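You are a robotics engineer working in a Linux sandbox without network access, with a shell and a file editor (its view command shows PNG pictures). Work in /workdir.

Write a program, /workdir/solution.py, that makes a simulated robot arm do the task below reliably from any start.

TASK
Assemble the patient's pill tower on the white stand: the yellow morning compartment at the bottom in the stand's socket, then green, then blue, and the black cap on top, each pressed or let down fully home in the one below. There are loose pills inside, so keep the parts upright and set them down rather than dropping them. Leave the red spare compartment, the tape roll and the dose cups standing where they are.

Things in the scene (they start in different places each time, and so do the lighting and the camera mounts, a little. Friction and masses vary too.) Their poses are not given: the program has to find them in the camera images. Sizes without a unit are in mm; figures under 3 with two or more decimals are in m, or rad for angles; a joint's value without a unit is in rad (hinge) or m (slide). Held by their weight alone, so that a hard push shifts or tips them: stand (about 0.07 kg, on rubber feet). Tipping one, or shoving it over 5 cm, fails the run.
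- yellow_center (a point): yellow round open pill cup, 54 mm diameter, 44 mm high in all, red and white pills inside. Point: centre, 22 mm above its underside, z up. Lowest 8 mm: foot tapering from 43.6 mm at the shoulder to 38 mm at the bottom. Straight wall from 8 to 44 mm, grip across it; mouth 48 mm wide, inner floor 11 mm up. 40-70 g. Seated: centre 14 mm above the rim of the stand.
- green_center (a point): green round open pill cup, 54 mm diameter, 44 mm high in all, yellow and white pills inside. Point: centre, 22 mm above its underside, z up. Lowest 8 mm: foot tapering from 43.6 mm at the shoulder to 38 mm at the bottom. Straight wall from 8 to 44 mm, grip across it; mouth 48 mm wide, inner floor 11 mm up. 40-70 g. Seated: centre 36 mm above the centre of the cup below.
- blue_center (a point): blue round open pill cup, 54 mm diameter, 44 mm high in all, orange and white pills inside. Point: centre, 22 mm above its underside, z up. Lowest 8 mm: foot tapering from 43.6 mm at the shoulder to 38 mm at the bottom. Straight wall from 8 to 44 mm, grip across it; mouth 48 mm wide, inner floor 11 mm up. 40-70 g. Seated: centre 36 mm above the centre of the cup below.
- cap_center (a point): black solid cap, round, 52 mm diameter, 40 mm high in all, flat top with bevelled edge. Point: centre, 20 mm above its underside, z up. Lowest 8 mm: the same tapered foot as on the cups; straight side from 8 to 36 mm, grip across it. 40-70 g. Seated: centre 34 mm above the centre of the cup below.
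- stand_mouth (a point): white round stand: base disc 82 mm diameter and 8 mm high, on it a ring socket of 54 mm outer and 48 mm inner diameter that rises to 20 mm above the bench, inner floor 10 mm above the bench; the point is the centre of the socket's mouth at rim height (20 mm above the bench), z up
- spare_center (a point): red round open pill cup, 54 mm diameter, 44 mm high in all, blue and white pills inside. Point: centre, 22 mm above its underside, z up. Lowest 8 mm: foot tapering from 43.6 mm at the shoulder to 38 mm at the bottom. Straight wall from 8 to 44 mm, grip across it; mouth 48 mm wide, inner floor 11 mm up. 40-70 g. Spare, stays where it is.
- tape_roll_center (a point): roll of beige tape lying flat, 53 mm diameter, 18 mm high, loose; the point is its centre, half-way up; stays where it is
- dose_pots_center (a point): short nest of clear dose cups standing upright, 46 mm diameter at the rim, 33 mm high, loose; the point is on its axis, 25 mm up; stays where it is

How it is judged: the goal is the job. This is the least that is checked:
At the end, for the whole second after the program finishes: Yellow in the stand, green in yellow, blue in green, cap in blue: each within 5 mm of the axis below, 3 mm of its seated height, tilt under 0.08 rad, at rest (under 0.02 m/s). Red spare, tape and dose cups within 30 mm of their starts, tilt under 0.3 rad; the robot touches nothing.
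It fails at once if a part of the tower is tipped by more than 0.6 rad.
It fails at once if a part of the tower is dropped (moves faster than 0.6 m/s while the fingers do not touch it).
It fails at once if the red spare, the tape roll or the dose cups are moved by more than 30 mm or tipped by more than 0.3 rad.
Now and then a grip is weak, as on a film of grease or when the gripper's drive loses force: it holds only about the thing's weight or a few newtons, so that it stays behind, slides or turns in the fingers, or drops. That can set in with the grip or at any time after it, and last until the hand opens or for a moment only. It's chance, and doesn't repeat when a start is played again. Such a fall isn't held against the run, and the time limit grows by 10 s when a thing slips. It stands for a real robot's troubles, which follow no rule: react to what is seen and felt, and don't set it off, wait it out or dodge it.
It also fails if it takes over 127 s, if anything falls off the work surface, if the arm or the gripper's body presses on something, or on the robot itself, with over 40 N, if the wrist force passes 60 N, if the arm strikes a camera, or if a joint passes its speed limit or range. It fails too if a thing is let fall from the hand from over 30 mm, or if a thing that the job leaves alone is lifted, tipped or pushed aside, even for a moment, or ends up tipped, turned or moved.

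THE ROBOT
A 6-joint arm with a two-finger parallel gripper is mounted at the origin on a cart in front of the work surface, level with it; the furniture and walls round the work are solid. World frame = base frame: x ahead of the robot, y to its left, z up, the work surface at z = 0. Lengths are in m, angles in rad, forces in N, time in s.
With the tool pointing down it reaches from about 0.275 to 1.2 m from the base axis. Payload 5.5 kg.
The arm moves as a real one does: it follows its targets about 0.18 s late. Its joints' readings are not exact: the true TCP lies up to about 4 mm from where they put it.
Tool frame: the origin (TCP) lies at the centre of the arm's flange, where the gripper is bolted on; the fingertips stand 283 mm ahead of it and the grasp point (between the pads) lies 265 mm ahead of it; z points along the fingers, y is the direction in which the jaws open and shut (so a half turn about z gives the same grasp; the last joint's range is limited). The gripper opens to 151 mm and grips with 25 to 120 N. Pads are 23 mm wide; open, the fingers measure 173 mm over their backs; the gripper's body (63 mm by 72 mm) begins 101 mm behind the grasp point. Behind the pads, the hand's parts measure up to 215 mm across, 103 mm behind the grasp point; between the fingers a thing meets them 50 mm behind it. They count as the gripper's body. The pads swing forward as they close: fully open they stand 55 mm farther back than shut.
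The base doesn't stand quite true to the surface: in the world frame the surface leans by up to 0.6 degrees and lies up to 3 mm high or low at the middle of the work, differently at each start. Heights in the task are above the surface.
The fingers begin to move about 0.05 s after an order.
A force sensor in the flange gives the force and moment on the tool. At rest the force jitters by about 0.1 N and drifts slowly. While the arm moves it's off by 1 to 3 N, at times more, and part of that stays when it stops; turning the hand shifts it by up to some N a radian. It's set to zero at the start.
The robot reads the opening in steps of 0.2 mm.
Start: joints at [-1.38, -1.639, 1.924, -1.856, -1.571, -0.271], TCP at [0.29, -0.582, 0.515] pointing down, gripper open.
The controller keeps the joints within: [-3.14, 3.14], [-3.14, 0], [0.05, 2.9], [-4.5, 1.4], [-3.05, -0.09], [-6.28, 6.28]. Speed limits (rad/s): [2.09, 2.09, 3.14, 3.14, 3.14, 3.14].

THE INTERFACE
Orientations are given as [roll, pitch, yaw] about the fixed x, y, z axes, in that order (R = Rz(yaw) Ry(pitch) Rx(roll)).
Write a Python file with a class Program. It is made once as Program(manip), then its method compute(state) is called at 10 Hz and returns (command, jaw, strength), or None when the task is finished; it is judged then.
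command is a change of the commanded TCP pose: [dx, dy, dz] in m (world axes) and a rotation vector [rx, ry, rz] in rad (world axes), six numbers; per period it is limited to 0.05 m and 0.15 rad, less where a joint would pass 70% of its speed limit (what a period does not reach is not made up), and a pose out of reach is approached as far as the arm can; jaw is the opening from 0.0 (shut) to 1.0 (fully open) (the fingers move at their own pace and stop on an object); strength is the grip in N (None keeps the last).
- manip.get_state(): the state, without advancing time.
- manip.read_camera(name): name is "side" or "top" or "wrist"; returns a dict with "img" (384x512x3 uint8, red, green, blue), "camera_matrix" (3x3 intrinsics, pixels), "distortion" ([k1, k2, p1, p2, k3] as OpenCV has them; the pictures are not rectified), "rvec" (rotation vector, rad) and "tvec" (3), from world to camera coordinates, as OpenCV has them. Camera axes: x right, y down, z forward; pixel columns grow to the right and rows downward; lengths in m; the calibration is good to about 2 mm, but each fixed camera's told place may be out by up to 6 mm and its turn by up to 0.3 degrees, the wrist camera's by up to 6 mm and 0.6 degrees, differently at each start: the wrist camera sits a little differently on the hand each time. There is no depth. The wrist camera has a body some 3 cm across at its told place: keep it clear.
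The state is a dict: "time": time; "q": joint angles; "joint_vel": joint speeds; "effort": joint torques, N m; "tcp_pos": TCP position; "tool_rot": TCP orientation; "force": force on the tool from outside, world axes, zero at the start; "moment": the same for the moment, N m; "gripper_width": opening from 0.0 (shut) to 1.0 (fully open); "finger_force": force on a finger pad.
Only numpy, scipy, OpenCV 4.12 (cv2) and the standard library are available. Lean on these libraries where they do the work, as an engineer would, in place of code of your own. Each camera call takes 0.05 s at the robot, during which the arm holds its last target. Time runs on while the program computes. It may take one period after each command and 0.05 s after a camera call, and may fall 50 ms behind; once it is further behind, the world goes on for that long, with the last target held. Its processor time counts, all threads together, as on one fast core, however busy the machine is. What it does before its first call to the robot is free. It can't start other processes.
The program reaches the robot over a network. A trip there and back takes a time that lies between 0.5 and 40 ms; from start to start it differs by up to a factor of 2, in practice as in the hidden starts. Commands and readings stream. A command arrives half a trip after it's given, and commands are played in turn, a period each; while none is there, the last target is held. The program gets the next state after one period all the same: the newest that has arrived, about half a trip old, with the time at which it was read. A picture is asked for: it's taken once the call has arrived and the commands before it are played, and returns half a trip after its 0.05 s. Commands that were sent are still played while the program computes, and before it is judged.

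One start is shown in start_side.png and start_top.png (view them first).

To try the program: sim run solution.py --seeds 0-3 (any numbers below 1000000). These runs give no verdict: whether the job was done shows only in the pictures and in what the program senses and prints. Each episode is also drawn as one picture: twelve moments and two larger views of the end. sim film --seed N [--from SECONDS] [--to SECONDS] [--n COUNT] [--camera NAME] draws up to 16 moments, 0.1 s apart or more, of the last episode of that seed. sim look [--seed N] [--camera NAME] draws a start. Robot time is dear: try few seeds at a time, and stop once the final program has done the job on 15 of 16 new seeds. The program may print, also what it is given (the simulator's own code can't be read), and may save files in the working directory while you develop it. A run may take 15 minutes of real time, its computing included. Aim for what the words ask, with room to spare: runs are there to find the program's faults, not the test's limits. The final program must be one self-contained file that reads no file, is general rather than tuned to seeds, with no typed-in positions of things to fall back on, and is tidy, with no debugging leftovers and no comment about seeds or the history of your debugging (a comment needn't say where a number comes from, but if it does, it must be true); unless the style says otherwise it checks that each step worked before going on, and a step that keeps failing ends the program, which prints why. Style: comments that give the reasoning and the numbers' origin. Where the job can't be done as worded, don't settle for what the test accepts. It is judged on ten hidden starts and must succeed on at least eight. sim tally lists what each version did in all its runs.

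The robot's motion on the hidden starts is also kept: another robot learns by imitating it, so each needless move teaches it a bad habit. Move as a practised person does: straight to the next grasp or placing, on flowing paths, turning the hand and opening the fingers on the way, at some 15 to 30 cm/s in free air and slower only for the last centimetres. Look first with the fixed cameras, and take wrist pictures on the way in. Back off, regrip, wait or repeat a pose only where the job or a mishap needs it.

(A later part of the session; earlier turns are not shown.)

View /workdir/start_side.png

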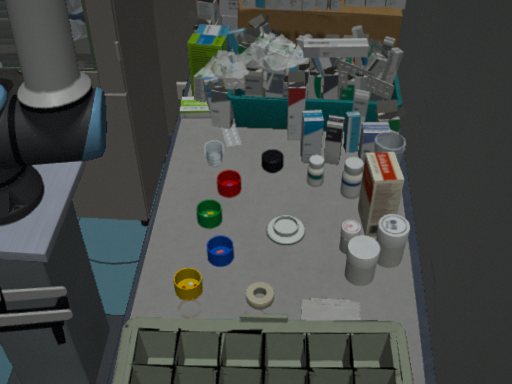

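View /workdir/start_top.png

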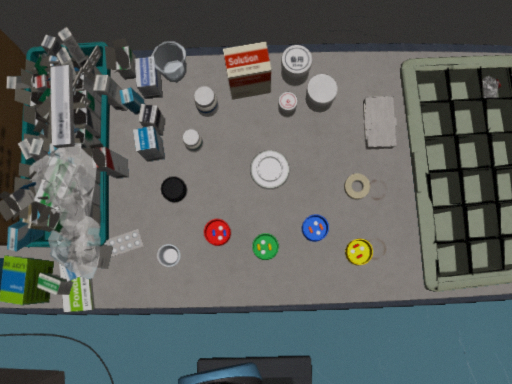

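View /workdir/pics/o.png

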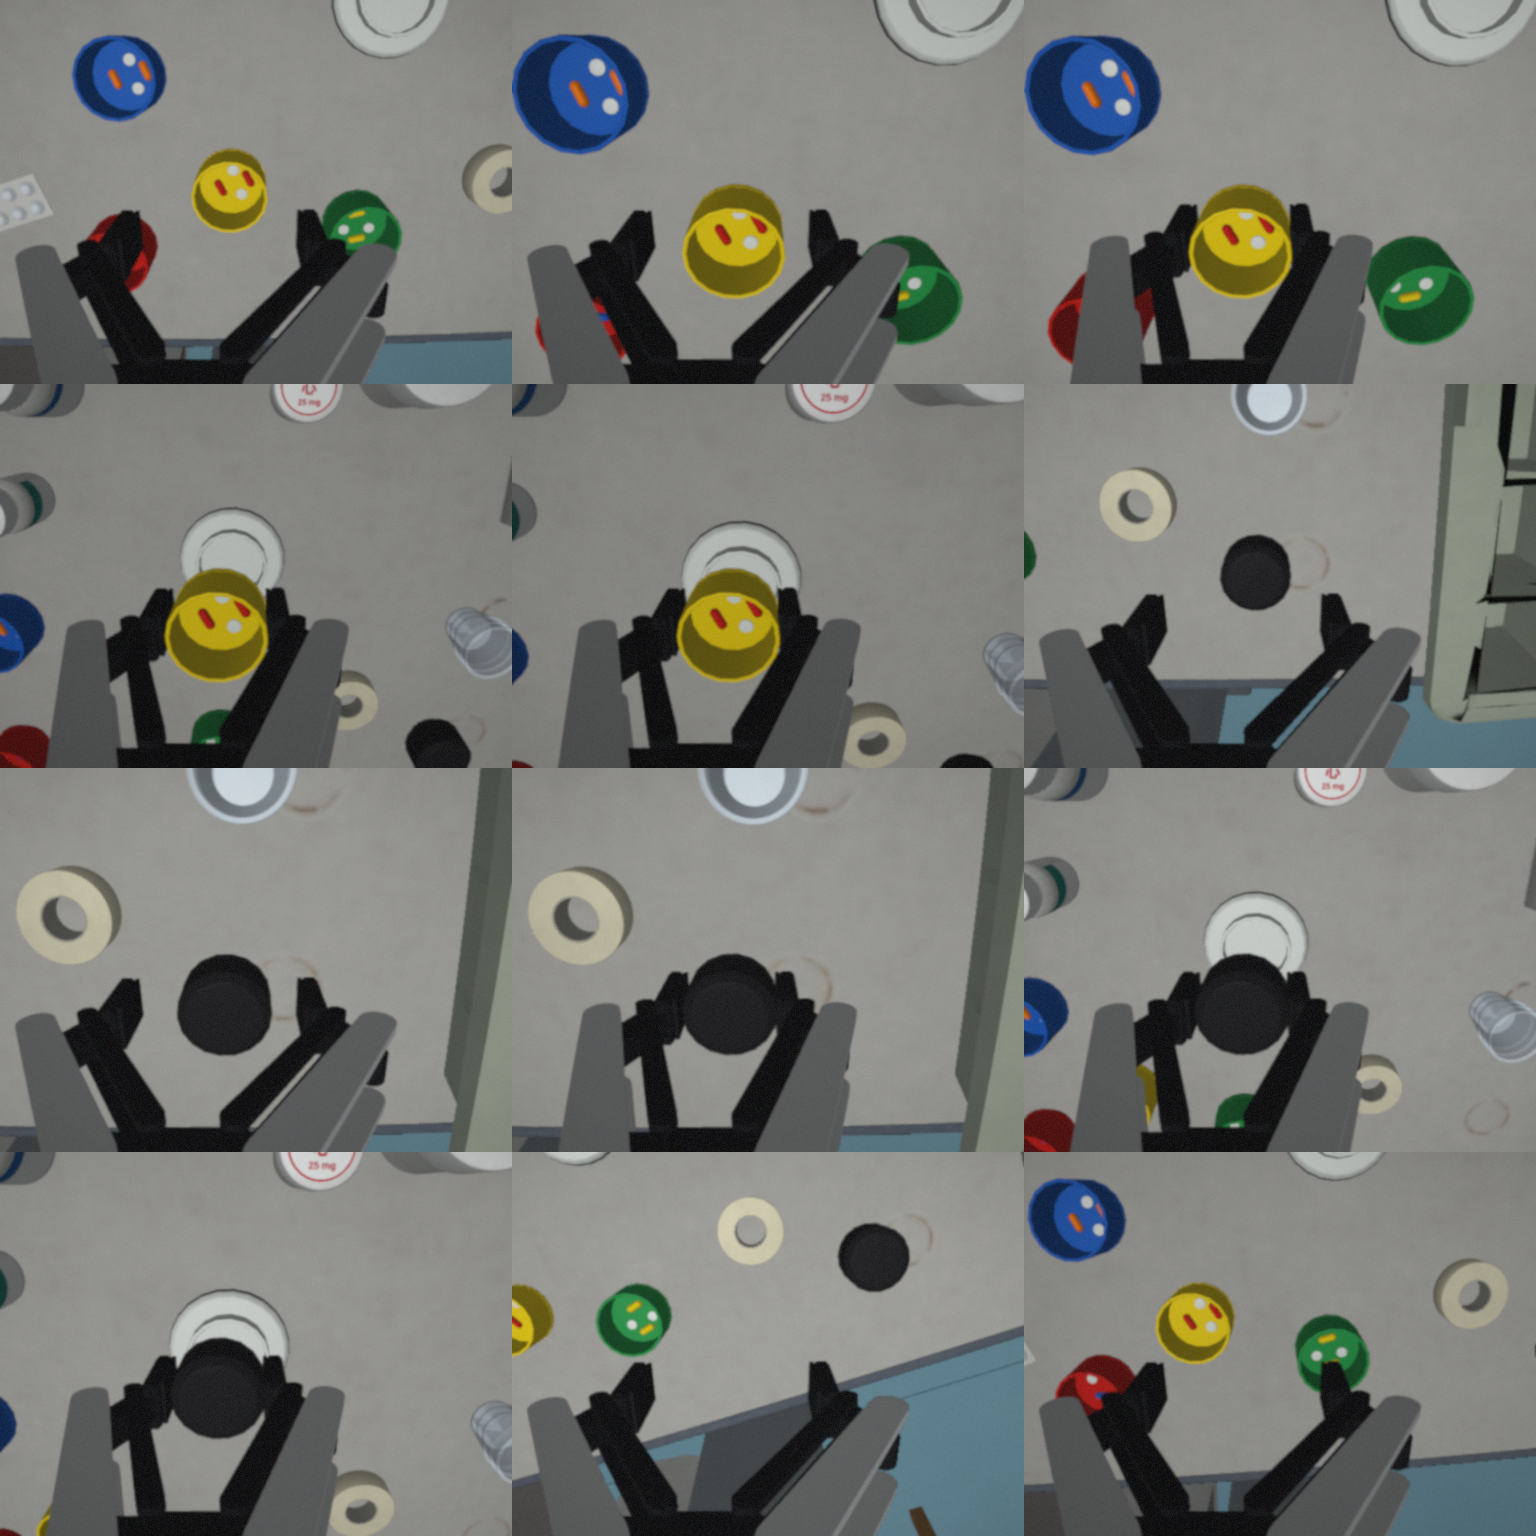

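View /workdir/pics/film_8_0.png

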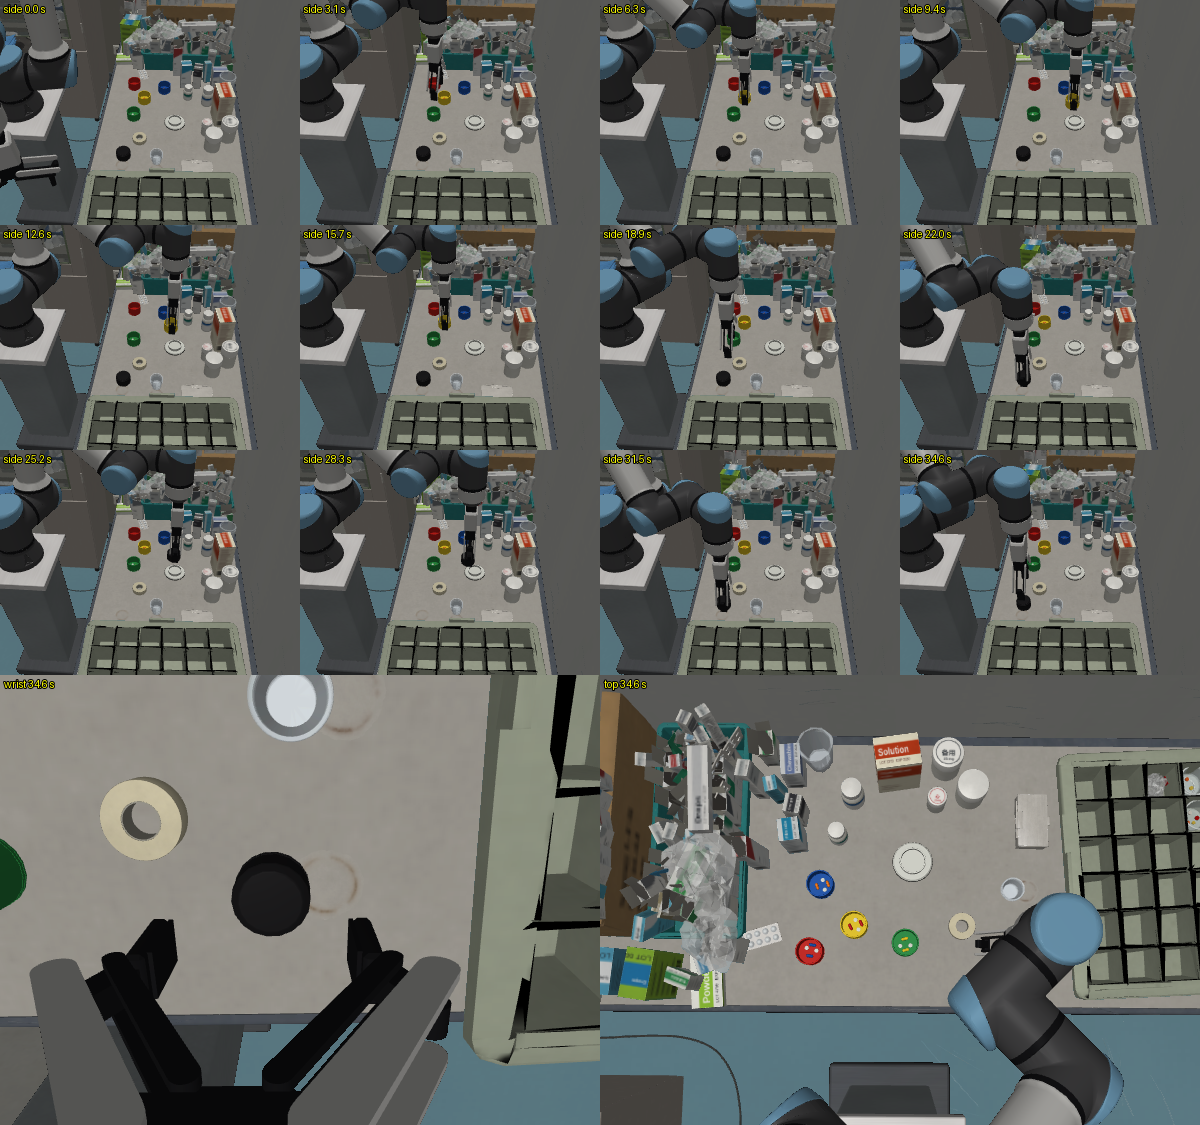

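```bash
cd /workdir; cat > dev/v2.py <<'E'
import numpy as np, pickle, cv2,sys
log,pics=pickle.load(open('data/p1_283458.pk','rb'))
g=lambda t,n='wrist':[p for p in pics if p[0]==t and p[1]==n][0][2]['img']
z=lambda im,x,y,w,s:cv2.resize(im[y:y+w,x:x+w],None,fx=s,fy=s,interpolation=cv2.INTER_NEAREST)
a=[z(g('overy'),130,110,200,4),z(g('lowendk'),130,110,200,4)]
b=[z(g('start','side'),200,130,133,6),z(g('start','top'),180,130,133,6)]
b=[cv2.resize(x,(800,800),interpolation=cv2.INTER_NEAREST) for x in b]
cv2.imwrite('pics/o.png',np.vstack([np.hstack(a),np.hstack(b)])[...,::-1])
print(g('overy')[118:132,232]); print(g('aty')[178:192,225]);print(g('aty')[290:302,222])
E
python3 dev/v2.py
```

View /workdir/pics/o.png

```text
[[134 135 132]
 [135 135 131]
 [138 136 133]
 [132 132 129]
 [124 126 119]
 [ 98 101  98]
 [ 86  87  86]
 [103 105 103]
 [128 131 129]
 [146 148 143]
 [149 153 149]
 [159 162 160]
 [171 174 171]
 [176 180 176]]
[[144 143 139]
 [145 143 139]
 [146 144 139]
 [143 143 138]
 [140 140 134]
 [137 134 123]
 [130 122  87]
 [129 117  46]
 [125 112  14]
 [126 113  25]
 [115 102  28]
 [101  91  15]
 [101  87  20]
 [ 98  87  15]]
[[101  90  20]
 [ 99  90  26]
 [100  90  17]
 [111  98  26]
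 [135 119  22]
 [167 144  23]
 [186 164  37]
 [185 167  70]
 [170 157 104]
 [151 145 126]
 [142 140 136]
 [141 141 136]]
```

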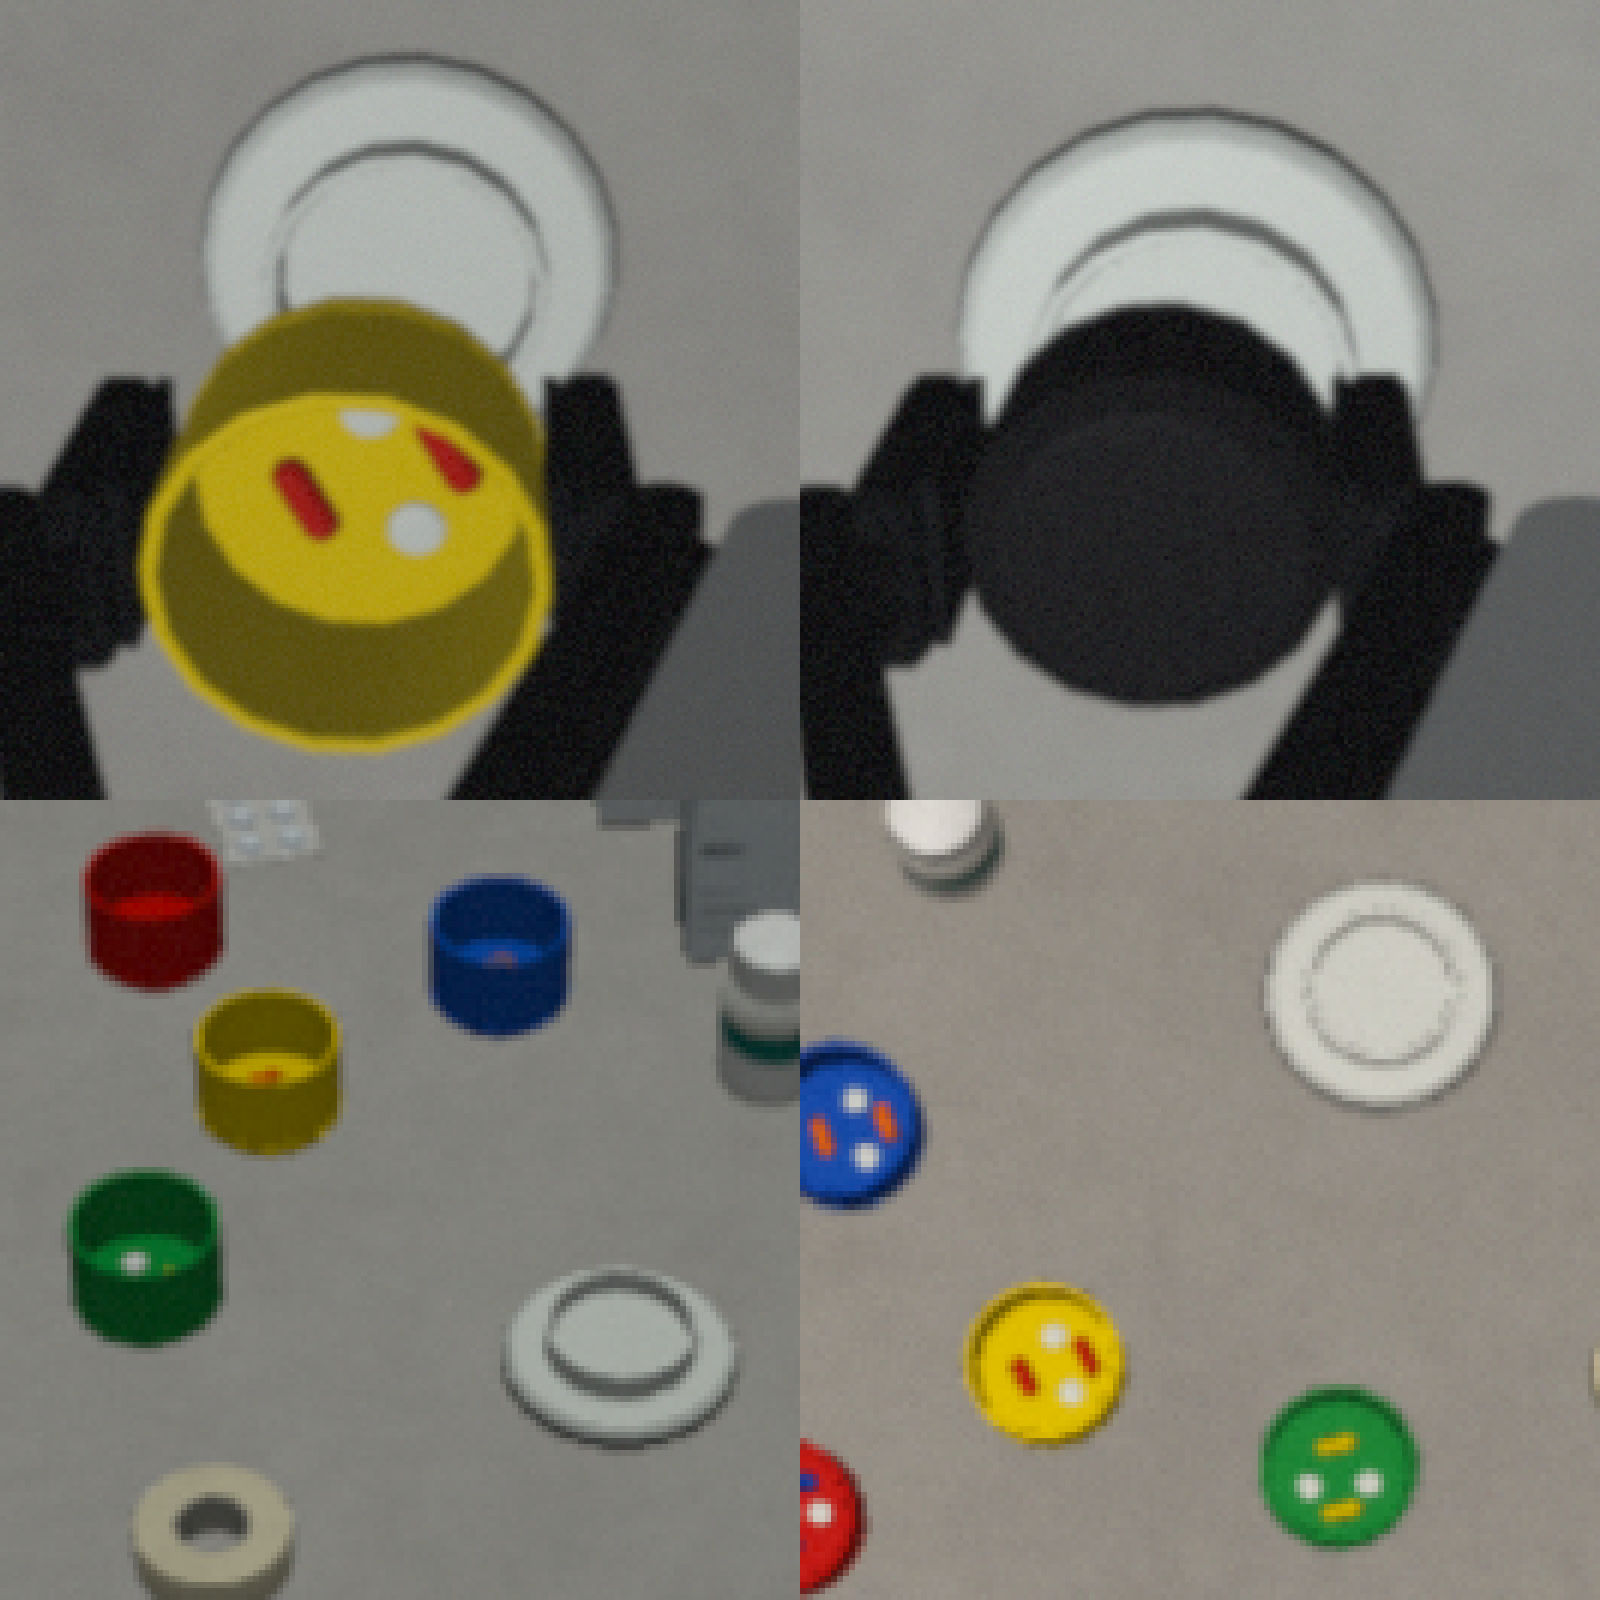

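```bash
cd /workdir; cat > dev/vis.py <<'E'
import cv2
import numpy as np
from scipy.spatial.transform import Rotation

MM = 0.001
UP = np.array([0.0, 0.0, 1.0])
cv2.setNumThreads(1)

class Shape:
    def __init__(self, name, rings, hue=None):
        self.name, self.hue = name, hue
        self.rings = np.array(rings) * MM
    def points(self, pos, axis, n=64):
        u = np.cross(axis, np.eye(3)[np.argmin(np.abs(axis))]); u /= np.linalg.norm(u)
        a = np.linspace(0, 2*np.pi, n, endpoint=False)[:, None]
        circle = np.cos(a)*u + np.sin(a)*np.cross(axis, u)
        return np.array([pos + h*axis + r*circle for r, h in self.rings])
    def mask(self, rgb):
        hsv = cv2.cvtColor(rgb, cv2.COLOR_RGB2HSV)
        if self.hue:
            return cv2.inRange(hsv, (self.hue[0], 110, 30), (self.hue[1], 255, 255)) > 0
        if self.name == 'cap':
            return (hsv[..., 2] < 75) & (np.ptp(rgb, axis=-1) < 25)
        return (hsv[..., 1] < 60) & (hsv[..., 2] > 110)

CUP = [(26.8, 44), (26.8, 8), (19, 0)]
SH = dict(y=Shape('yellow', CUP, (20, 38)), g=Shape('green', CUP, (52, 82)), b=Shape('blue', CUP, (102, 122)),
          k=Shape('cap', [(25.8, 36), (25.8, 8), (19, 0), (23, 40)]), s=Shape('stand', [(40.5, 6)]))

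class View:
    def __init__(self, pic):
        self.img = np.ascontiguousarray(pic['img'])
        self.K = np.array(pic['camera_matrix'], float); self.dist = np.array(pic['distortion'], float)
        self.R = cv2.Rodrigues(np.array(pic['rvec'], float))[0]
        self.eye = -self.R.T @ np.array(pic['tvec'], float)
    def project(self, pts, jac=False):
        uv, J = cv2.projectPoints((pts - self.eye) @ self.R.T, np.zeros(3), np.zeros(3), self.K, self.dist)
        uv = uv.reshape(-1, 2)
        return (uv, J[:, 3:6].reshape(-1, 2, 3) @ self.R) if jac else uv

def outline(view, shape, pos, axis):
    rings = shape.points(pos, axis); pts = rings.reshape(-1, 3)
    uv = view.project(pts)
    idx = cv2.convexHull(uv.astype(np.float32), returnPoints=False).ravel()
    nxt = np.roll(idx, -1)
    seg = uv[nxt]-uv[idx]; length = np.linalg.norm(seg, axis=1); s = np.r_[0, np.cumsum(length)]
    at = np.linspace(0, s[-1], 90, endpoint=False); k = np.searchsorted(s, at, 'right')-1
    P = pts[idx[k]] + ((at-s[k])/length[k])[:, None]*(pts[nxt[k]]-pts[idx[k]])
    N = seg[k][:, ::-1]*[1, -1]/length[k, None]
    crease = np.zeros(len(P), bool)
    if len(rings) > 1 and axis @ (view.eye-pos) > 0:
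        n = rings.shape[1]; top, low = uv[:n], uv[n:2*n]
        t = np.roll(top, -1, 0)-np.roll(top, 1, 0); t = t[:, ::-1]*[1, -1]; t /= np.linalg.norm(t, axis=1)[:, None]
        t *= np.sign(np.sum(t*(top-top.mean(0)), 1))[:, None]
        ok = np.sum((low-top)*t, 1) > 7
        P = np.r_[P, rings[0][ok]]; N = np.r_[N, t[ok]]; crease = np.r_[crease, np.ones(ok.sum(), bool)]
    return P, N, crease

def edges(view, shape, uv, N, crease, reach):
    s = np.arange(-reach-3, reach+3.01, 0.5)
    line = (uv[:, None] + s[None, :, None]*N[:, None]).astype(np.float32)
    side = (N[:, None, ::-1]*[1, -1]).astype(np.float32)
    rgb = np.mean([cv2.remap(view.img, line+k*side, None, cv2.INTER_LINEAR) for k in (-1, 0, 1)], 0, dtype=np.float32)
    own = shape.mask(rgb.round().astype(np.uint8))
    step = rgb[:, 7:-3]-rgb[:, 3:-7]
    step = (step[:, :-2]+step[:, 1:-1]+step[:, 2:])/3
    inner, outer = own[:, 1:-11], own[:, 11:-1]
    fall = np.maximum(-step.mean(-1), 0)
    if shape.name == 'stand':
        g = fall; ok = inner & (rgb[:, 11:-1].max(-1) > 50) & (np.ptp(rgb[:, 11:-1],axis=-1)<50) & (g > 8)
    else:
        g = np.where(crease[:, None], fall, np.linalg.norm(step, axis=-1))
        ok = inner & np.where(crease[:, None], outer & (g > 3), ~outer & (rgb[:, 11:-1].max(-1) > 45) & (g > 15))
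    peak = (g[:, 1:-1] >= g[:, :-2]) & (g[:, 1:-1] > g[:, 2:]) & ok[:, 1:-1]
    score = np.where(peak, g[:, 1:-1], 0)
    k = score.argmax(1)+1; i = np.arange(len(k))
    a, b, c = g[i, k-1], g[i, k], g[i, k+1]
    return s[6:-6][k] + 0.25*(a-c)/np.minimum(a-2*b+c, -1e-6), score.max(1) > 0

def fit(view, shape, pos, axis, cov, tilt=0.01, hidden=None, reaches=(14, 6, 3, 3), bias=0.01, dbg=None):
    pos, axis = np.array(pos, float), np.array(axis, float)
    prior = np.zeros((7, 7)); prior[:3, :3] = np.linalg.inv(cov); prior[3:, 3:] = np.diag([tilt**-2]*3+[bias**-2])
    x = np.zeros(7); p0, a0 = pos.copy(), axis.copy()
    for reach in reaches:
        P, N, crease = outline(view, shape, pos, axis)
        uv, J = view.project(P, True)
        seen = (uv > 4).all(1) & (uv < [507, 379]).all(1)
        if hidden is not None:
            seen[seen] = hidden[tuple(uv[seen].round().astype(int).T[::-1])] == 0
        d, ok = edges(view, shape, uv, N, crease, reach); ok &= seen
        if ok.sum() < 12: return None
        Jp = np.einsum('ni,nij->nj', N, J)
        A = np.c_[Jp, np.cross(P-pos, Jp), np.ones(len(P))][ok]; d = d[ok]
        dx = np.zeros(7)
        for scale in np.geomspace(reach, 0.6, 6):
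            w = 1/(1+((d-x[6]-A@dx)/scale)**2)**2
            H = A.T @ (w[:, None]*A)/0.6**2 + prior
            dx = np.linalg.solve(H, A.T @ (w*(d-x[6]))/0.6**2 - prior@x)
        r = d-x[6]-A@dx
        x += dx; pos = p0+x[:3]; axis = Rotation.from_rotvec(x[3:6]).apply(a0)
    if dbg is not None: dbg.append((uv[ok]+d[:,None]*N[ok], r))
    good = np.abs(r) < 1
    return pos, axis, np.linalg.inv(H)[:3, :3], good.sum()/seen.sum(), good.sum(), np.std(r[good])
E
cat > dev/v3.py <<'E'
import numpy as np, pickle, cv2,sys,time
sys.path.insert(0,'dev'); from vis import *
np.set_printoptions(precision=1,suppress=True,linewidth=200)
for f,init in (('283458',dict(y=(.53,.062),k=(.48,-.238),s=(.66,-.052),g=(.487,-.04),b=(.607,.135))),('337254',dict(y=(.466,.17),k=(.486,-.046),s=(.614,-.036),g=(.6,-.24),b=(.46,-.235)))):
  log,pics=pickle.load(open(f'data/p1_{f}.pk','rb'))
  for k in 'yksg':
    print(f,k); pos=np.r_[init[k],0]; ax=UP
    for tag,n,c,st in pics:
        v=View(c); hand=np.array(st['tcp_pos'])-[0,0,.265]
        held=tag[:-1] in('grip','up','carry','over','low','lowend') and tag[-1]==k
        if held and n!='wrist': continue
        p=pos
        if held:
            if tag.startswith('grip'): rel=pos-v.eye
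            p=rel+v.eye
        uv=v.project(p[None])[0]
        if not(30<uv[0]<480 and 20<uv[1]<300): continue
        t=time.time();r=fit(v,SH[k],p,UP,np.eye(3)*.01**2,tilt=0.1 if k!='s' and n=='wrist' else .005);t=time.time()-t
        if r is None or r[3]<.4: print('  ',tag,n,None);continue
        print('  %-8s %-5s'%(tag,n),(r[0]-v.eye+(0 if held else v.eye))*1e3,'tilt',r[1][:2]*100,'sd',np.sqrt(np.diag(r[2]))*1e3,'%.2f %d %.2f'%r[3:],'uv',uv.round(),'h %.0f'%(hand[2]*1e3),'%.0fms'%(t*1e3))
        if n=='wrist' and not held and r[3]>.7: pos=r[0]
E
python3 dev/v3.py
```

```text
283458 y
  start    top   [531.1  63.7 -20.3] tilt [-0.2 -0.3] sd [0.7 0.5 6.4] 0.83 75 0.22 uv [221. 224.] h 250 6ms
  start    side  [519.5  86.2 -17.7] tilt [ 0.  -0.1] sd [0.6 4.7 4.2] 0.96 107 0.23 uv [248. 185.] h 250 5ms
  iny      wrist [518.9  61.4   2.3] tilt [ 0.4 -2.3] sd [0.2 0.3 0.5] 0.95 106 0.17 uv [101. 136.] h 130 6ms
  iny      wrist [519.3  59.4   2.9] tilt [ 1.4 -2.1] sd [0.2 0.2 0.5] 1.00 107 0.20 uv [176. 161.] h 118 5ms
  iny      wrist [519.6  58.3   2.7] tilt [ 1.3 -1.3] sd [0.2 0.2 0.5] 1.00 107 0.18 uv [221. 175.] h 111 7ms
  abovey   wrist [519.6  58.1   2.7] tilt [ 1.2 -1.2] sd [0.2 0.2 0.5] 0.99 107 0.21 uv [231. 179.] h 110 5ms
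  downy    wrist [519.6  58.    2.8] tilt [ 1.3 -1.1] sd [0.2 0.2 0.5] 0.99 107 0.20 uv [231. 181.] h 102 5ms
  downy    wrist [519.8  57.9   3.2] tilt [ 0.8 -1.1] sd [0.2 0.2 0.4] 0.99 109 0.20 uv [229. 193.] h 72 6ms
  downy    wrist [519.8  57.7   3.7] tilt [ 0.7 -1. ] sd [0.2 0.1 0.3] 0.98 110 0.22 uv [227. 211.] h 40 5ms
  aty      wrist [519.9  57.7   4. ] tilt [ 0.5 -1.1] sd [0.2 0.1 0.3] 0.99 111 0.24 uv [226. 220.] h 30 5ms
  gripy    wrist [-106.9   20.  -231.9] tilt [ 0.7 -1.2] sd [0.2 0.2 0.3] 0.71 80 0.21 uv [226. 221.] h 30 5ms
  upy      wrist [-107.2   20.  -231.7] tilt [ 0.7 -1.1] sd [0.2 0.2 0.3] 0.71 79 0.20 uv [226. 220.] h 43 5ms
  upy      wrist [-107.1   20.1 -231.8] tilt [ 0.7 -1.2] sd [0.2 0.2 0.3] 0.71 80 0.23 uv [226. 220.] h 82 5ms
  carryy   wrist [-107.    20.  -231.8] tilt [ 0.5 -1.2] sd [0.2 0.2 0.3] 0.71 80 0.23 uv [226. 220.] h 110 5ms
  carryy   wrist [-107.    20.  -231.8] tilt [ 0.6 -1.2] sd [0.2 0.2 0.3] 0.71 79 0.22 uv [226. 220.] h 110 5ms
  carryy   wrist [-106.9   20.  -231.6] tilt [ 0.7 -1.3] sd [0.2 0.2 0.3] 0.69 77 0.26 uv [226. 220.] h 110 5ms
  carryy   wrist [-106.9   20.  -231.7] tilt [ 0.5 -1.2] sd [0.2 0.2 0.3] 0.71 80 0.22 uv [226. 220.] h 110 5ms
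  overy    wrist [-107.    20.  -231.7] tilt [ 0.6 -1.3] sd [0.2 0.2 0.3] 0.71 79 0.22 uv [226. 220.] h 110 5ms
  lowy     wrist [-106.9   20.  -231.8] tilt [ 0.5 -1.3] sd [0.2 0.2 0.3] 0.71 80 0.23 uv [226. 220.] h 103 5ms
  lowy     wrist [-106.9   20.  -231.7] tilt [ 0.6 -1.2] sd [0.2 0.2 0.3] 0.71 80 0.22 uv [226. 220.] h 81 5ms
  lowendy  wrist [-107.    20.1 -231.8] tilt [ 0.6 -1.3] sd [0.2 0.2 0.3] 0.71 80 0.23 uv [226. 220.] h 65 5ms
  ink      wrist [520.1  60.8   2.8] tilt [ 1.1 -1.3] sd [0.2 0.2 0.5] 1.00 108 0.19 uv [220. 177.] h 110 5ms
  ink      wrist [519.5  61.7   3. ] tilt [ 1.2 -1.8] sd [0.2 0.2 0.5] 0.91 100 0.21 uv [150. 166.] h 110 5ms
  ink      wrist [518.7  63.2   2.9] tilt [ 0.8 -2. ] sd [0.2 0.4 0.8] 0.92 77 0.21 uv [ 45. 151.] h 110 5ms
  overk    side  [520.4  86.4 -15.4] tilt [ 0. -0.] sd [0.6 4.7 4.2] 0.94 106 0.25 uv [243. 183.] h 110 5ms
  overk    top   [531.2  65.6 -12. ] tilt [-0.1 -0.4] sd [0.5 0.5 6.2] 0.98 88 0.29 uv [221. 230.] h 110 4ms
283458 k
  start    top   [ 479.3 -240.7   -9.2] tilt [-0.   0.1] sd [0.3 0.9 5.7] 1.00 90 0.09 uv [364. 248.] h 250 6ms
  start    side  [ 469.8 -222.7  -17. ] tilt [ 0.1 -0.1] sd [0.7 3.  3.9] 0.97 103 0.16 uv [208. 290.] h 250 6ms
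  iny      wrist [ 469.2 -236.1   -3. ] tilt [ 6.4 18.4] sd [0.3 0.9 1.2] 0.91 105 0.36 uv [ 46. 168.] h 209 6ms
  iny      wrist [ 470.  -237.5   -9.3] tilt [ 2.2 21.8] sd [0.3 0.5 1. ] 0.88 99 0.37 uv [123. 125.] h 188 6ms
  iny      wrist [ 470.2 -239.6   -2.8] tilt [-0.5 -0.5] sd [0.2 0.2 1.1] 1.00 90 0.13 uv [228.  94.] h 167 5ms
  iny      wrist [ 470.3 -242.8   -1.7] tilt [1. 0.] sd [0.2 0.2 0.7] 1.00 96 0.19 uv [350. 102.] h 148 6ms
  iny      wrist [ 470.5 -245.9   -2.6] tilt [ 0.  -0.9] sd [0.4 0.4 0.9] 0.93 86 0.35 uv [461. 142.] h 130 6ms
  overy    side  [ 469.8 -222.7  -17. ] tilt [0. 0.] sd [0.7 3.1 3.9] 0.94 100 0.13 uv [203. 293.] h 110 6ms
   overy top None
  ink      wrist [ 469.6 -246.9   -2.2] tilt [-0.3  0.1] sd [0.3 0.4 0.6] 0.93 105 0.28 uv [417. 205.] h 110 6ms
  ink      wrist [ 468.9 -244.5   -1. ] tilt [ 0.8 -0.3] sd [0.3 0.2 0.7] 0.82 89 0.24 uv [321. 190.] h 110 6ms
  ink      wrist [ 468.5 -243.1   -1.2] tilt [ 0.  -0.9] sd [0.2 0.2 0.6] 0.98 103 0.26 uv [250. 180.] h 110 6ms
  abovek   wrist [ 470.2 -242.9   -5.7] tilt [-19.    1.4] sd [0.3 0.2 0.6] 0.80 90 0.34 uv [233. 178.] h 110 6ms
  downk    wrist [ 468.3 -242.8   -0.2] tilt [ 1.9 -1.2] sd [0.2 0.2 0.6] 0.98 102 0.28 uv [233. 177.] h 101 6ms
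  downk    wrist [ 468.6 -243.     0.1] tilt [ 0.2 -0.8] sd [0.2 0.2 0.5] 0.93 100 0.29 uv [230. 193.] h 72 6ms
  downk    wrist [ 468.8 -243.     0.9] tilt [ 0.1 -1. ] sd [0.2 0.2 0.4] 0.93 102 0.34 uv [228. 210.] h 41 6ms
  atk      wrist [ 468.8 -243.     1.4] tilt [ 0.3 -1.3] sd [0.2 0.2 0.3] 0.95 105 0.34 uv [227. 220.] h 30 6ms
  gripk    wrist [-107.7   20.  -234.5] tilt [ 1.5 -1.2] sd [0.2 0.2 0.3] 0.72 79 0.28 uv [227. 220.] h 30 6ms
  upk      wrist [-108.1   20.5 -234.5] tilt [ 1.9 -2.5] sd [0.2 0.2 0.3] 0.73 80 0.29 uv [227. 220.] h 43 7ms
  upk      wrist [-108.    20.4 -234.5] tilt [ 1.6 -2.4] sd [0.2 0.2 0.3] 0.69 76 0.28 uv [227. 220.] h 82 6ms
  carryk   wrist [-107.8   20.3 -234.7] tilt [ 0.9 -2. ] sd [0.2 0.2 0.3] 0.68 75 0.23 uv [227. 220.] h 110 6ms
  carryk   wrist [-107.8   20.3 -234.8] tilt [ 0.4 -1.6] sd [0.2 0.2 0.3] 0.74 81 0.29 uv [227. 220.] h 110 6ms
  carryk   wrist [-107.9   20.3 -234.5] tilt [ 1.6 -2.1] sd [0.2 0.2 0.3] 0.67 74 0.24 uv [227. 220.] h 110 6ms
  carryk   wrist [-107.8   20.3 -234.9] tilt [ 0.1 -1.6] sd [0.2 0.2 0.3] 0.68 76 0.30 uv [227. 220.] h 110 6ms
  overk    wrist [-108.    20.3 -234.7] tilt [ 1.7 -1.9] sd [0.2 0.2 0.3] 0.69 76 0.27 uv [227. 220.] h 110 6ms
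  lowk     wrist [-107.8   20.2 -234.6] tilt [ 1.5 -1.3] sd [0.2 0.2 0.3] 0.72 79 0.28 uv [227. 220.] h 103 6ms
  lowk     wrist [-107.8   20.4 -235. ] tilt [ 0.1 -2.7] sd [0.2 0.2 0.3] 0.71 79 0.27 uv [227. 220.] h 81 6ms
  lowendk  wrist [-107.8   20.2 -234.9] tilt [-0.1 -1. ] sd [0.2 0.2 0.3] 0.71 79 0.28 uv [227. 220.] h 65 8ms
283458 s
  start    top   [670.3 -52.7 -42.3] tilt [ 0.2 -0. ] sd [0.9 0.2 4.6] 1.00 90 0.09 uv [276. 163.] h 250 5ms
  start    side  [655.4 -39.7  -8.9] tilt [ 0.  -0.1] sd [0.3 4.3 4.5] 0.86 77 0.37 uv [305. 224.] h 250 5ms
  carryy   wrist [654.9 -56.5  -2.3] tilt [0.1 0.1] sd [0.1 0.1 0.5] 1.00 75 0.21 uv [332.  48.] h 110 5ms
  carryy   wrist [653.8 -56.3  -1.5] tilt [ 0.1 -0.1] sd [0.1 0.1 0.5] 0.99 89 0.22 uv [281. 117.] h 110 5ms
  carryy   wrist [653.  -56.1  -1.4] tilt [ 0.1 -0.2] sd [0.2 0.1 0.7] 0.71 64 0.23 uv [241. 162.] h 110 4ms
  overy    wrist [652.8 -56.1  -1.5] tilt [ 0.  -0.2] sd [0.2 0.1 0.8] 0.67 60 0.26 uv [232. 173.] h 110 4ms
  overy    side  [655.4 -40.9  -7.6] tilt [ 0.  -0.1] sd [0.3 4.3 4.5] 0.88 79 0.39 uv [301. 226.] h 110 4ms
   overy top None
  lowy     wrist [652.9 -56.1  -1.2] tilt [ 0.  -0.2] sd [0.2 0.1 0.8] 0.67 60 0.27 uv [232. 175.] h 103 4ms
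  lowy     wrist [653.  -56.2  -0.7] tilt [ 0.  -0.2] sd [0.2 0.1 0.9] 0.61 55 0.26 uv [230. 183.] h 81 4ms
  lowendy  wrist [653.4 -56.5   1. ] tilt [ 0.  -0.1] sd [0.2 0.1 0.8] 0.57 51 0.18 uv [229. 192.] h 65 4ms
  carryk   wrist [653.2 -55.    1.1] tilt [ 0.  -0.4] sd [0.1 0.2 0.5] 0.96 86 0.35 uv [148.  99.] h 110 4ms
  carryk   wrist [652.9 -55.7  -0.9] tilt [ 0.1 -0.3] sd [0.2 0.1 0.7] 0.78 70 0.34 uv [215. 160.] h 110 4ms
  overk    wrist [652.8 -55.9  -1.6] tilt [ 0.  -0.2] sd [0.2 0.1 0.8] 0.67 60 0.25 uv [231. 173.] h 110 4ms
  overk    side  [655.4 -41.2  -7.3] tilt [ 0.  -0.1] sd [0.3 4.3 4.5] 0.88 79 0.39 uv [301. 226.] h 110 4ms
   overk top None
  lowk     wrist [652.9 -56.   -1.2] tilt [ 0.  -0.2] sd [0.2 0.1 0.8] 0.67 60 0.28 uv [231. 175.] h 103 4ms
  lowk     wrist [653.1 -56.2  -0.3] tilt [ 0.  -0.2] sd [0.2 0.1 0.9] 0.61 55 0.27 uv [230. 184.] h 81 4ms
  lowendk  wrist [653.4 -56.4   0.9] tilt [ 0.  -0.1] sd [0.2 0.1 0.8] 0.56 50 0.20 uv [228. 193.] h 65 4ms
283458 g
  start    top   [494.6 -37.7  -4.8] tilt [-0.  -0.1] sd [0.4 0.2 5.7] 1.00 90 0.07 uv [270. 245.] h 250 4ms
  start    side  [484.7 -15.6 -18. ] tilt [ 0.1 -0. ] sd [0.7 4.  4. ] 0.94 105 0.22 uv [224. 216.] h 250 5ms
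  iny      wrist [483.8 -33.8  -0.5] tilt [ 0.4 -2. ] sd [0.2 0.7 1.1] 0.91 83 0.23 uv [ 45. 175.] h 167 5ms
  iny      wrist [484.1 -37.7   0.7] tilt [ 0.8 -1.8] sd [0.2 0.3 0.6] 0.96 106 0.18 uv [128. 160.] h 148 5ms
  iny      wrist [484.8 -40.5   1.5] tilt [ 1.  -1.3] sd [0.2 0.2 0.6] 1.00 106 0.20 uv [226. 167.] h 130 5ms
  iny      wrist [485.2 -42.2   1.1] tilt [ 0.9 -0.6] sd [0.3 0.2 0.6] 0.90 98 0.21 uv [300. 191.] h 118 5ms
  iny      wrist [485.2 -43.6   0.4] tilt [ 1.1 -0.1] sd [0.5 0.4 1.4] 0.53 59 0.19 uv [343. 211.] h 111 5ms
  abovey   wrist [485.4 -43.7   1.2] tilt [1.1 0.2] sd [0.4 0.4 1.2] 0.58 65 0.19 uv [350. 216.] h 110 5ms
  downy    wrist [485.4 -43.8   1. ] tilt [0.9 0.1] sd [0.4 0.4 1.1] 0.57 64 0.18 uv [352. 219.] h 102 5ms
  downy    wrist [485.2 -43.9   1.3] tilt [ 1.  -0.2] sd [0.3 0.3 0.6] 0.61 70 0.20 uv [360. 234.] h 72 6ms
  downy    wrist [485.1 -44.3   1.5] tilt [ 0.7 -0.2] sd [0.4 0.4 0.5] 0.56 65 0.19 uv [371. 255.] h 40 6ms
  aty      wrist [485.2 -44.2   2. ] tilt [ 0.3 -0.9] sd [0.4 0.5 0.6] 0.54 63 0.19 uv [377. 265.] h 30 5ms
  gripy    wrist [485.5 -43.9   2.6] tilt [ 0.6 -0.4] sd [0.2 0.2 0.3] 0.91 106 0.25 uv [377. 266.] h 30 6ms
  upy      wrist [485.4 -44.    2.3] tilt [ 0.8 -0.2] sd [0.3 0.2 0.3] 0.85 99 0.23 uv [377. 260.] h 43 7ms
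  upy      wrist [485.4 -43.8   1.6] tilt [ 0.8 -0.4] sd [0.3 0.3 0.4] 0.75 86 0.19 uv [363. 235.] h 82 6ms
  carryy   wrist [485.2 -43.8   0.6] tilt [ 0.9 -0.3] sd [0.3 0.3 0.6] 0.73 83 0.22 uv [346. 223.] h 110 7ms
   carryy wrist None
  overy    side  [484.9 -16.6 -16.9] tilt [ 0.1 -0. ] sd [0.7 4.  4. ] 0.94 105 0.22 uv [223. 218.] h 110 5ms
  overy    top   [494.6 -37.7  -6.5] tilt [-0.1 -0.1] sd [0.4 0.2 5.7] 1.00 90 0.10 uv [272. 246.] h 110 5ms
  ink      wrist [485.2 -43.7   1. ] tilt [ 1.1 -0.2] sd [0.6 0.5 1.8] 0.49 55 0.24 uv [341. 215.] h 110 5ms
  ink      wrist [484.8 -42.5   1.3] tilt [ 1.  -0.8] sd [0.3 0.2 0.6] 0.81 90 0.21 uv [278. 205.] h 110 6ms
  ink      wrist [484.2 -41.1   2.2] tilt [ 1.  -1.3] sd [0.3 0.2 0.6] 0.86 96 0.19 uv [177. 191.] h 110 5ms
  ink      wrist [483.2 -39.6   1.9] tilt [ 0.8 -1.2] sd [0.2 0.3 0.5] 0.92 105 0.28 uv [ 72. 176.] h 110 5ms
  carryk   wrist [481.8 -38.8   0.7] tilt [ 1.1 -1.1] sd [0.3 0.5 0.6] 0.72 84 0.17 uv [ 63. 224.] h 110 5ms
   carryk wrist None
  overk    side  [484.7 -15.4 -18.1] tilt [ 0.1 -0. ] sd [0.7 4.  4. ] 0.94 105 0.21 uv [221. 216.] h 110 5ms
  overk    top   [494.6 -37.7  -6.5] tilt [-0.1 -0.1] sd [0.4 0.2 5.7] 1.00 90 0.09 uv [269. 247.] h 110 4ms
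337254 y
  start    top   [467.  171.4 -18.5] tilt [-0.  -0.3] sd [0.3 1.  6.4] 0.83 75 0.25 uv [162. 240.] h 250 8ms
  start    side  [469.6 182.9 -21.8] tilt [ 0. -0.] sd [0.9 4.9 4.2] 0.98 110 0.23 uv [227. 141.] h 250 6ms
  iny      wrist [465.8 167.   -2.5] tilt [ 1.4 -1.5] sd [0.2 0.3 0.5] 0.97 109 0.19 uv [ 83. 152.] h 131 6ms
  iny      wrist [466.3 164.8  -0.8] tilt [ 1.7 -0.8] sd [0.2 0.2 0.5] 0.98 105 0.19 uv [170. 152.] h 118 6ms
  iny      wrist [466.7 163.8  -0.3] tilt [1.5 0. ] sd [0.2 0.2 0.5] 0.99 104 0.19 uv [223. 162.] h 111 5ms
  abovey   wrist [466.7 163.7  -0.2] tilt [ 1.6 -0.1] sd [0.2 0.2 0.5] 0.96 101 0.20 uv [234. 164.] h 110 6ms
  downy    wrist [466.6 163.7  -0.3] tilt [1.7 0. ] sd [0.2 0.2 0.5] 0.96 102 0.20 uv [234. 167.] h 102 7ms
  downy    wrist [466.6 163.7  -0.1] tilt [1.4 0.1] sd [0.2 0.2 0.4] 0.96 104 0.19 uv [232. 178.] h 72 6ms
  downy    wrist [466.6 163.7   0.2] tilt [1.2 0.2] sd [0.2 0.2 0.3] 0.97 107 0.26 uv [230. 193.] h 41 6ms
  aty      wrist [466.7 163.7   0.4] tilt [1.1 0.2] sd [0.2 0.1 0.3] 0.96 107 0.25 uv [229. 202.] h 30 5ms
  gripy    wrist [ -95.9   25.2 -235.5] tilt [ 1.1 -0.4] sd [0.2 0.1 0.3] 0.78 87 0.24 uv [229. 202.] h 30 6ms
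  upy      wrist [ -96.2   25.2 -235.3] tilt [ 1.3 -0.4] sd [0.2 0.1 0.3] 0.77 86 0.23 uv [229. 202.] h 43 6ms
  upy      wrist [ -96.2   25.3 -235.4] tilt [ 1.2 -0.4] sd [0.2 0.1 0.3] 0.80 89 0.27 uv [229. 202.] h 82 6ms
  carryy   wrist [ -96.1   25.2 -235.4] tilt [ 1.2 -0.4] sd [0.2 0.1 0.3] 0.79 88 0.26 uv [229. 202.] h 110 6ms
  carryy   wrist [ -96.1   25.3 -235.4] tilt [ 1.2 -0.5] sd [0.2 0.1 0.3] 0.81 90 0.27 uv [229. 202.] h 110 6ms
  carryy   wrist [ -96.2   25.2 -235.6] tilt [ 1.2 -0.4] sd [0.2 0.1 0.3] 0.81 90 0.30 uv [229. 202.] h 110 6ms
  carryy   wrist [ -96.1   25.3 -235.3] tilt [ 1.2 -0.5] sd [0.2 0.1 0.3] 0.77 86 0.25 uv [229. 202.] h 110 7ms
  overy    wrist [ -96.    25.2 -235.3] tilt [ 1.2 -0.2] sd [0.2 0.1 0.3] 0.78 87 0.25 uv [229. 202.] h 110 6ms
  lowy     wrist [ -96.    25.2 -235.4] tilt [ 1.2 -0.3] sd [0.2 0.1 0.3] 0.79 88 0.27 uv [229. 202.] h 103 6ms
  lowy     wrist [ -96.    25.3 -235.4] tilt [ 1.2 -0.4] sd [0.2 0.1 0.3] 0.77 86 0.25 uv [229. 202.] h 80 7ms
  lowendy  wrist [ -96.1   25.3 -235.3] tilt [ 1.2 -0.5] sd [0.2 0.1 0.3] 0.79 88 0.26 uv [229. 202.] h 65 6ms
  ink      wrist [467.2 173.6  -0.4] tilt [ 1.7 -0.1] sd [0.2 0.2 0.5] 0.99 105 0.19 uv [226. 166.] h 110 6ms
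  ink      wrist [466.4 174.2  -1. ] tilt [ 1.9 -0.7] sd [0.2 0.2 0.5] 0.96 105 0.21 uv [167. 169.] h 110 6ms
  ink      wrist [465.3 175.4  -1.8] tilt [ 1.9 -1.3] sd [0.2 0.3 0.5] 0.91 103 0.20 uv [ 95. 176.] h 110 6ms
  overk    side  [470.5 192.2 -21.1] tilt [ 0.  -0.1] sd [0.9 5.  4.2] 0.98 110 0.24 uv [227. 141.] h 110 6ms
  overk    top   [467.9 182.  -21.8] tilt [-0.  -0.3] sd [0.3 1.  5.9] 0.97 87 0.19 uv [160. 241.] h 110 5ms
337254 k
  start    top   [487.5 -45.3 -10.5] tilt [-0.1  0. ] sd [0.3 0.2 5.8] 1.00 90 0.06 uv [265. 229.] h 250 7ms
  start    side  [489.4 -32.5 -25.1] tilt [-0.1  0.2] sd [0.8 4.1 4.4] 1.00 107 0.20 uv [222. 207.] h 250 7ms
  iny      wrist [488.  -45.6  -5.6] tilt [1.1 0.4] sd [0.2 0.4 0.7] 0.97 106 0.25 uv [ 79. 112.] h 167 7ms
  iny      wrist [488.3 -49.6  -1.8] tilt [0.7 0.4] sd [0.2 0.2 0.9] 1.00 90 0.15 uv [200.  75.] h 148 6ms
  iny      wrist [488.8 -51.1  -1.5] tilt [0.7 0.2] sd [0.2 0.2 0.9] 1.00 90 0.16 uv [332.  78.] h 131 6ms
  iny      wrist [488.9 -53.   -2.4] tilt [-0.3 -1.5] sd [0.2 0.4 0.6] 0.83 92 0.25 uv [435. 106.] h 118 7ms
  carryy   wrist [487.4 -54.   -1.9] tilt [0.2 0.3] sd [0.3 0.4 0.6] 0.82 92 0.26 uv [418. 190.] h 110 7ms
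  carryy   wrist [483.6 -54.7  -3.3] tilt [6.1 3.5] sd [0.8 0.6 1.2] 0.50 55 0.14 uv [328. 248.] h 110 6ms
   carryy wrist None
   overy wrist None
  overy    side  [489.7 -33.9 -23.9] tilt [-0.   0.1] sd [0.8 4.1 4.4] 0.99 106 0.20 uv [223. 211.] h 110 7ms
   overy top None
   lowy wrist None
  ink      wrist [488.1 -54.   -1.7] tilt [1.3 1.3] sd [0.2 0.4 0.5] 0.84 94 0.21 uv [447. 145.] h 110 6ms
  ink      wrist [487.4 -52.9  -1.2] tilt [1.3 0.9] sd [0.2 0.3 0.6] 0.86 93 0.25 uv [374. 151.] h 110 6ms
  ink      wrist [486.7 -52.   -1.1] tilt [1.3 0.6] sd [0.2 0.2 0.8] 0.91 91 0.23 uv [297. 158.] h 110 6ms
  ink      wrist [485.9 -51.5  -0.7] tilt [3.  0.1] sd [0.2 0.2 0.9] 0.93 90 0.17 uv [245. 163.] h 110 7ms
  abovek   wrist [485.8 -51.3  -0.8] tilt [ 2.8 -0.4] sd [0.2 0.2 0.8] 0.93 91 0.20 uv [233. 165.] h 110 6ms
  downk    wrist [485.7 -51.3  -1. ] tilt [ 2.6 -0.3] sd [0.2 0.2 0.7] 0.91 91 0.19 uv [233. 167.] h 101 6ms
  downk    wrist [485.8 -51.2  -0.7] tilt [ 2.5 -0.2] sd [0.2 0.2 0.5] 0.91 95 0.24 uv [231. 178.] h 72 6ms
  downk    wrist [485.8 -51.1  -0.8] tilt [0.9 0. ] sd [0.2 0.2 0.4] 0.87 94 0.29 uv [228. 194.] h 40 7ms
  atk      wrist [485.6 -51.1  -0.3] tilt [ 2.8 -0.3] sd [0.2 0.2 0.3] 0.83 91 0.26 uv [227. 202.] h 30 6ms
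  gripk    wrist [ -97.1   25.2 -236.9] tilt [-0.4  0.7] sd [0.2 0.2 0.4] 0.67 74 0.29 uv [227. 204.] h 30 6ms
  upk      wrist [ -97.5   25.4 -236.8] tilt [ 0.1 -0. ] sd [0.2 0.2 0.4] 0.70 76 0.28 uv [227. 203.] h 43 7ms
  upk      wrist [ -97.5   25.3 -236.5] tilt [1.4 0.6] sd [0.2 0.2 0.4] 0.68 74 0.28 uv [227. 203.] h 82 6ms
  carryk   wrist [ -97.3   25.2 -236.6] tilt [0.8 0.6] sd [0.2 0.2 0.4] 0.72 79 0.27 uv [227. 203.] h 110 6ms
  carryk   wrist [ -97.4   25.4 -236.5] tilt [ 1.6 -0.3] sd [0.2 0.2 0.4] 0.69 76 0.30 uv [227. 203.] h 110 6ms
  carryk   wrist [ -97.2   25.3 -236.8] tilt [-0.4  0.7] sd [0.2 0.2 0.4] 0.67 74 0.30 uv [227. 203.] h 110 7ms
  carryk   wrist [ -95.1   25.  -238.8] tilt [-17.   4.] sd [0.3 0.3 0.4] 0.57 65 0.32 uv [227. 203.] h 110 6ms
  overk    wrist [ -97.4   25.3 -236.8] tilt [0.4 0.3] sd [0.2 0.2 0.4] 0.65 71 0.27 uv [227. 203.] h 110 6ms
  lowk     wrist [ -97.3   25.4 -236.6] tilt [ 1.2 -0.3] sd [0.2 0.2 0.4] 0.66 73 0.28 uv [227. 203.] h 103 6ms
  lowk     wrist [ -97.5   25.4 -236.7] tilt [ 1.4 -0.4] sd [0.2 0.2 0.4] 0.67 74 0.27 uv [227. 203.] h 81 6ms
  lowendk  wrist [ -95.    24.8 -238.7] tilt [-17.5   4.8] sd [0.3 0.3 0.4] 0.61 70 0.31 uv [227. 203.] h 65 6ms
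337254 s
  start    top   [626.  -35.6 -57.4] tilt [0.1 0. ] sd [0.7 0.2 4.8] 1.00 90 0.07 uv [259. 168.] h 250 5ms
  start    side  [624.4 -33.1 -16.5] tilt [ 0.1 -0.2] sd [0.4 4.3 4.7] 0.87 78 0.34 uv [282. 208.] h 250 5ms
  carryy   wrist [621.6 -41.1  -0.7] tilt [-0.1  0.1] sd [0.2 0.5 1.1] 0.87 45 0.41 uv [419.  32.] h 110 5ms
  carryy   wrist [619.1 -42.8  -7.2] tilt [0.2 0.2] sd [0.1 0.1 0.5] 0.97 87 0.29 uv [323.  94.] h 110 5ms
  carryy   wrist [617.4 -41.9  -7.7] tilt [0.2 0.1] sd [0.1 0.1 0.7] 0.79 71 0.29 uv [251. 146.] h 110 5ms
  overy    wrist [616.9 -41.8  -8.5] tilt [0.1 0.1] sd [0.2 0.1 0.7] 0.68 61 0.19 uv [234. 158.] h 110 5ms
  overy    side  [624.4 -32.1 -17.6] tilt [ 0.1 -0.2] sd [0.4 4.3 4.7] 0.87 78 0.35 uv [283. 212.] h 110 6ms
   overy top None
  lowy     wrist [617.1 -41.8  -7.8] tilt [0.1 0.1] sd [0.2 0.1 0.7] 0.69 62 0.21 uv [234. 160.] h 103 5ms
  lowy     wrist [617.3 -41.7  -6.9] tilt [0.  0.1] sd [0.2 0.1 0.8] 0.63 57 0.19 uv [233. 168.] h 80 5ms
  lowendy  wrist [617.5 -41.7  -6. ] tilt [-0.   0.1] sd [0.2 0.1 0.7] 0.61 55 0.23 uv [231. 176.] h 65 5ms
  carryk   wrist [618.8 -40.8  -9. ] tilt [ 0. -0.] sd [0.1 0.1 0.5] 1.00 66 0.27 uv [223.  46.] h 110 5ms
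  carryk   wrist [617.9 -41.2  -7.7] tilt [0.1 0. ] sd [0.1 0.1 0.5] 1.00 90 0.26 uv [228. 104.] h 110 5ms
  carryk   wrist [617.1 -41.6  -8.1] tilt [0.1 0.1] sd [0.1 0.1 0.6] 0.78 70 0.26 uv [232. 148.] h 110 5ms
  overk    wrist [617.  -41.6  -8.2] tilt [0.1 0.1] sd [0.2 0.1 0.7] 0.71 64 0.20 uv [234. 159.] h 110 5ms
  overk    side  [624.3 -31.3 -18.5] tilt [ 0.1 -0.1] sd [0.4 4.3 4.7] 0.84 76 0.32 uv [283. 213.] h 110 6ms
   overk top None
  lowk     wrist [617.1 -41.7  -7.8] tilt [0.1 0.1] sd [0.2 0.1 0.7] 0.69 62 0.16 uv [234. 161.] h 103 5ms
  lowk     wrist [617.3 -41.6  -6.8] tilt [0.  0.1] sd [0.2 0.1 0.8] 0.64 58 0.21 uv [232. 168.] h 81 5ms
  lowendk  wrist [617.5 -41.6  -5.9] tilt [-0.   0.1] sd [0.2 0.1 0.7] 0.63 57 0.24 uv [231. 176.] h 65 5ms
337254 g
  start    top   [ 607.2 -243.5  -20.1] tilt [-0.1  0.2] sd [0.8 0.9 5.7] 1.00 90 0.13 uv [356. 173.] h 250 5ms
  start    side  [ 610.2 -236.   -22.9] tilt [ 0.1 -0. ] sd [0.3 2.7 3.7] 0.98 107 0.15 uv [267. 284.] h 250 5ms
   overy wrist None
  overy    side  [ 610.3 -236.2  -22.6] tilt [ 0.1 -0. ] sd [0.3 2.8 3.7] 0.98 107 0.17 uv [267. 284.] h 110 5ms
  overy    top   [ 607.2 -243.5  -20.4] tilt [-0.2  0.2] sd [0.8 0.9 5.7] 1.00 90 0.13 uv [356. 173.] h 110 5ms
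   lowy wrist None
   carryk wrist None
   carryk wrist None
   overk wrist None
  overk    side  [ 610.2 -236.   -22.9] tilt [0.1 0. ] sd [0.3 2.8 3.7] 0.98 107 0.15 uv [267. 284.] h 110 6ms
  overk    top   [ 607.3 -243.5  -20.6] tilt [-0.2  0.2] sd [0.8 0.9 5.7] 1.00 90 0.13 uv [356. 173.] h 110 5ms
   lowk wrist None
```

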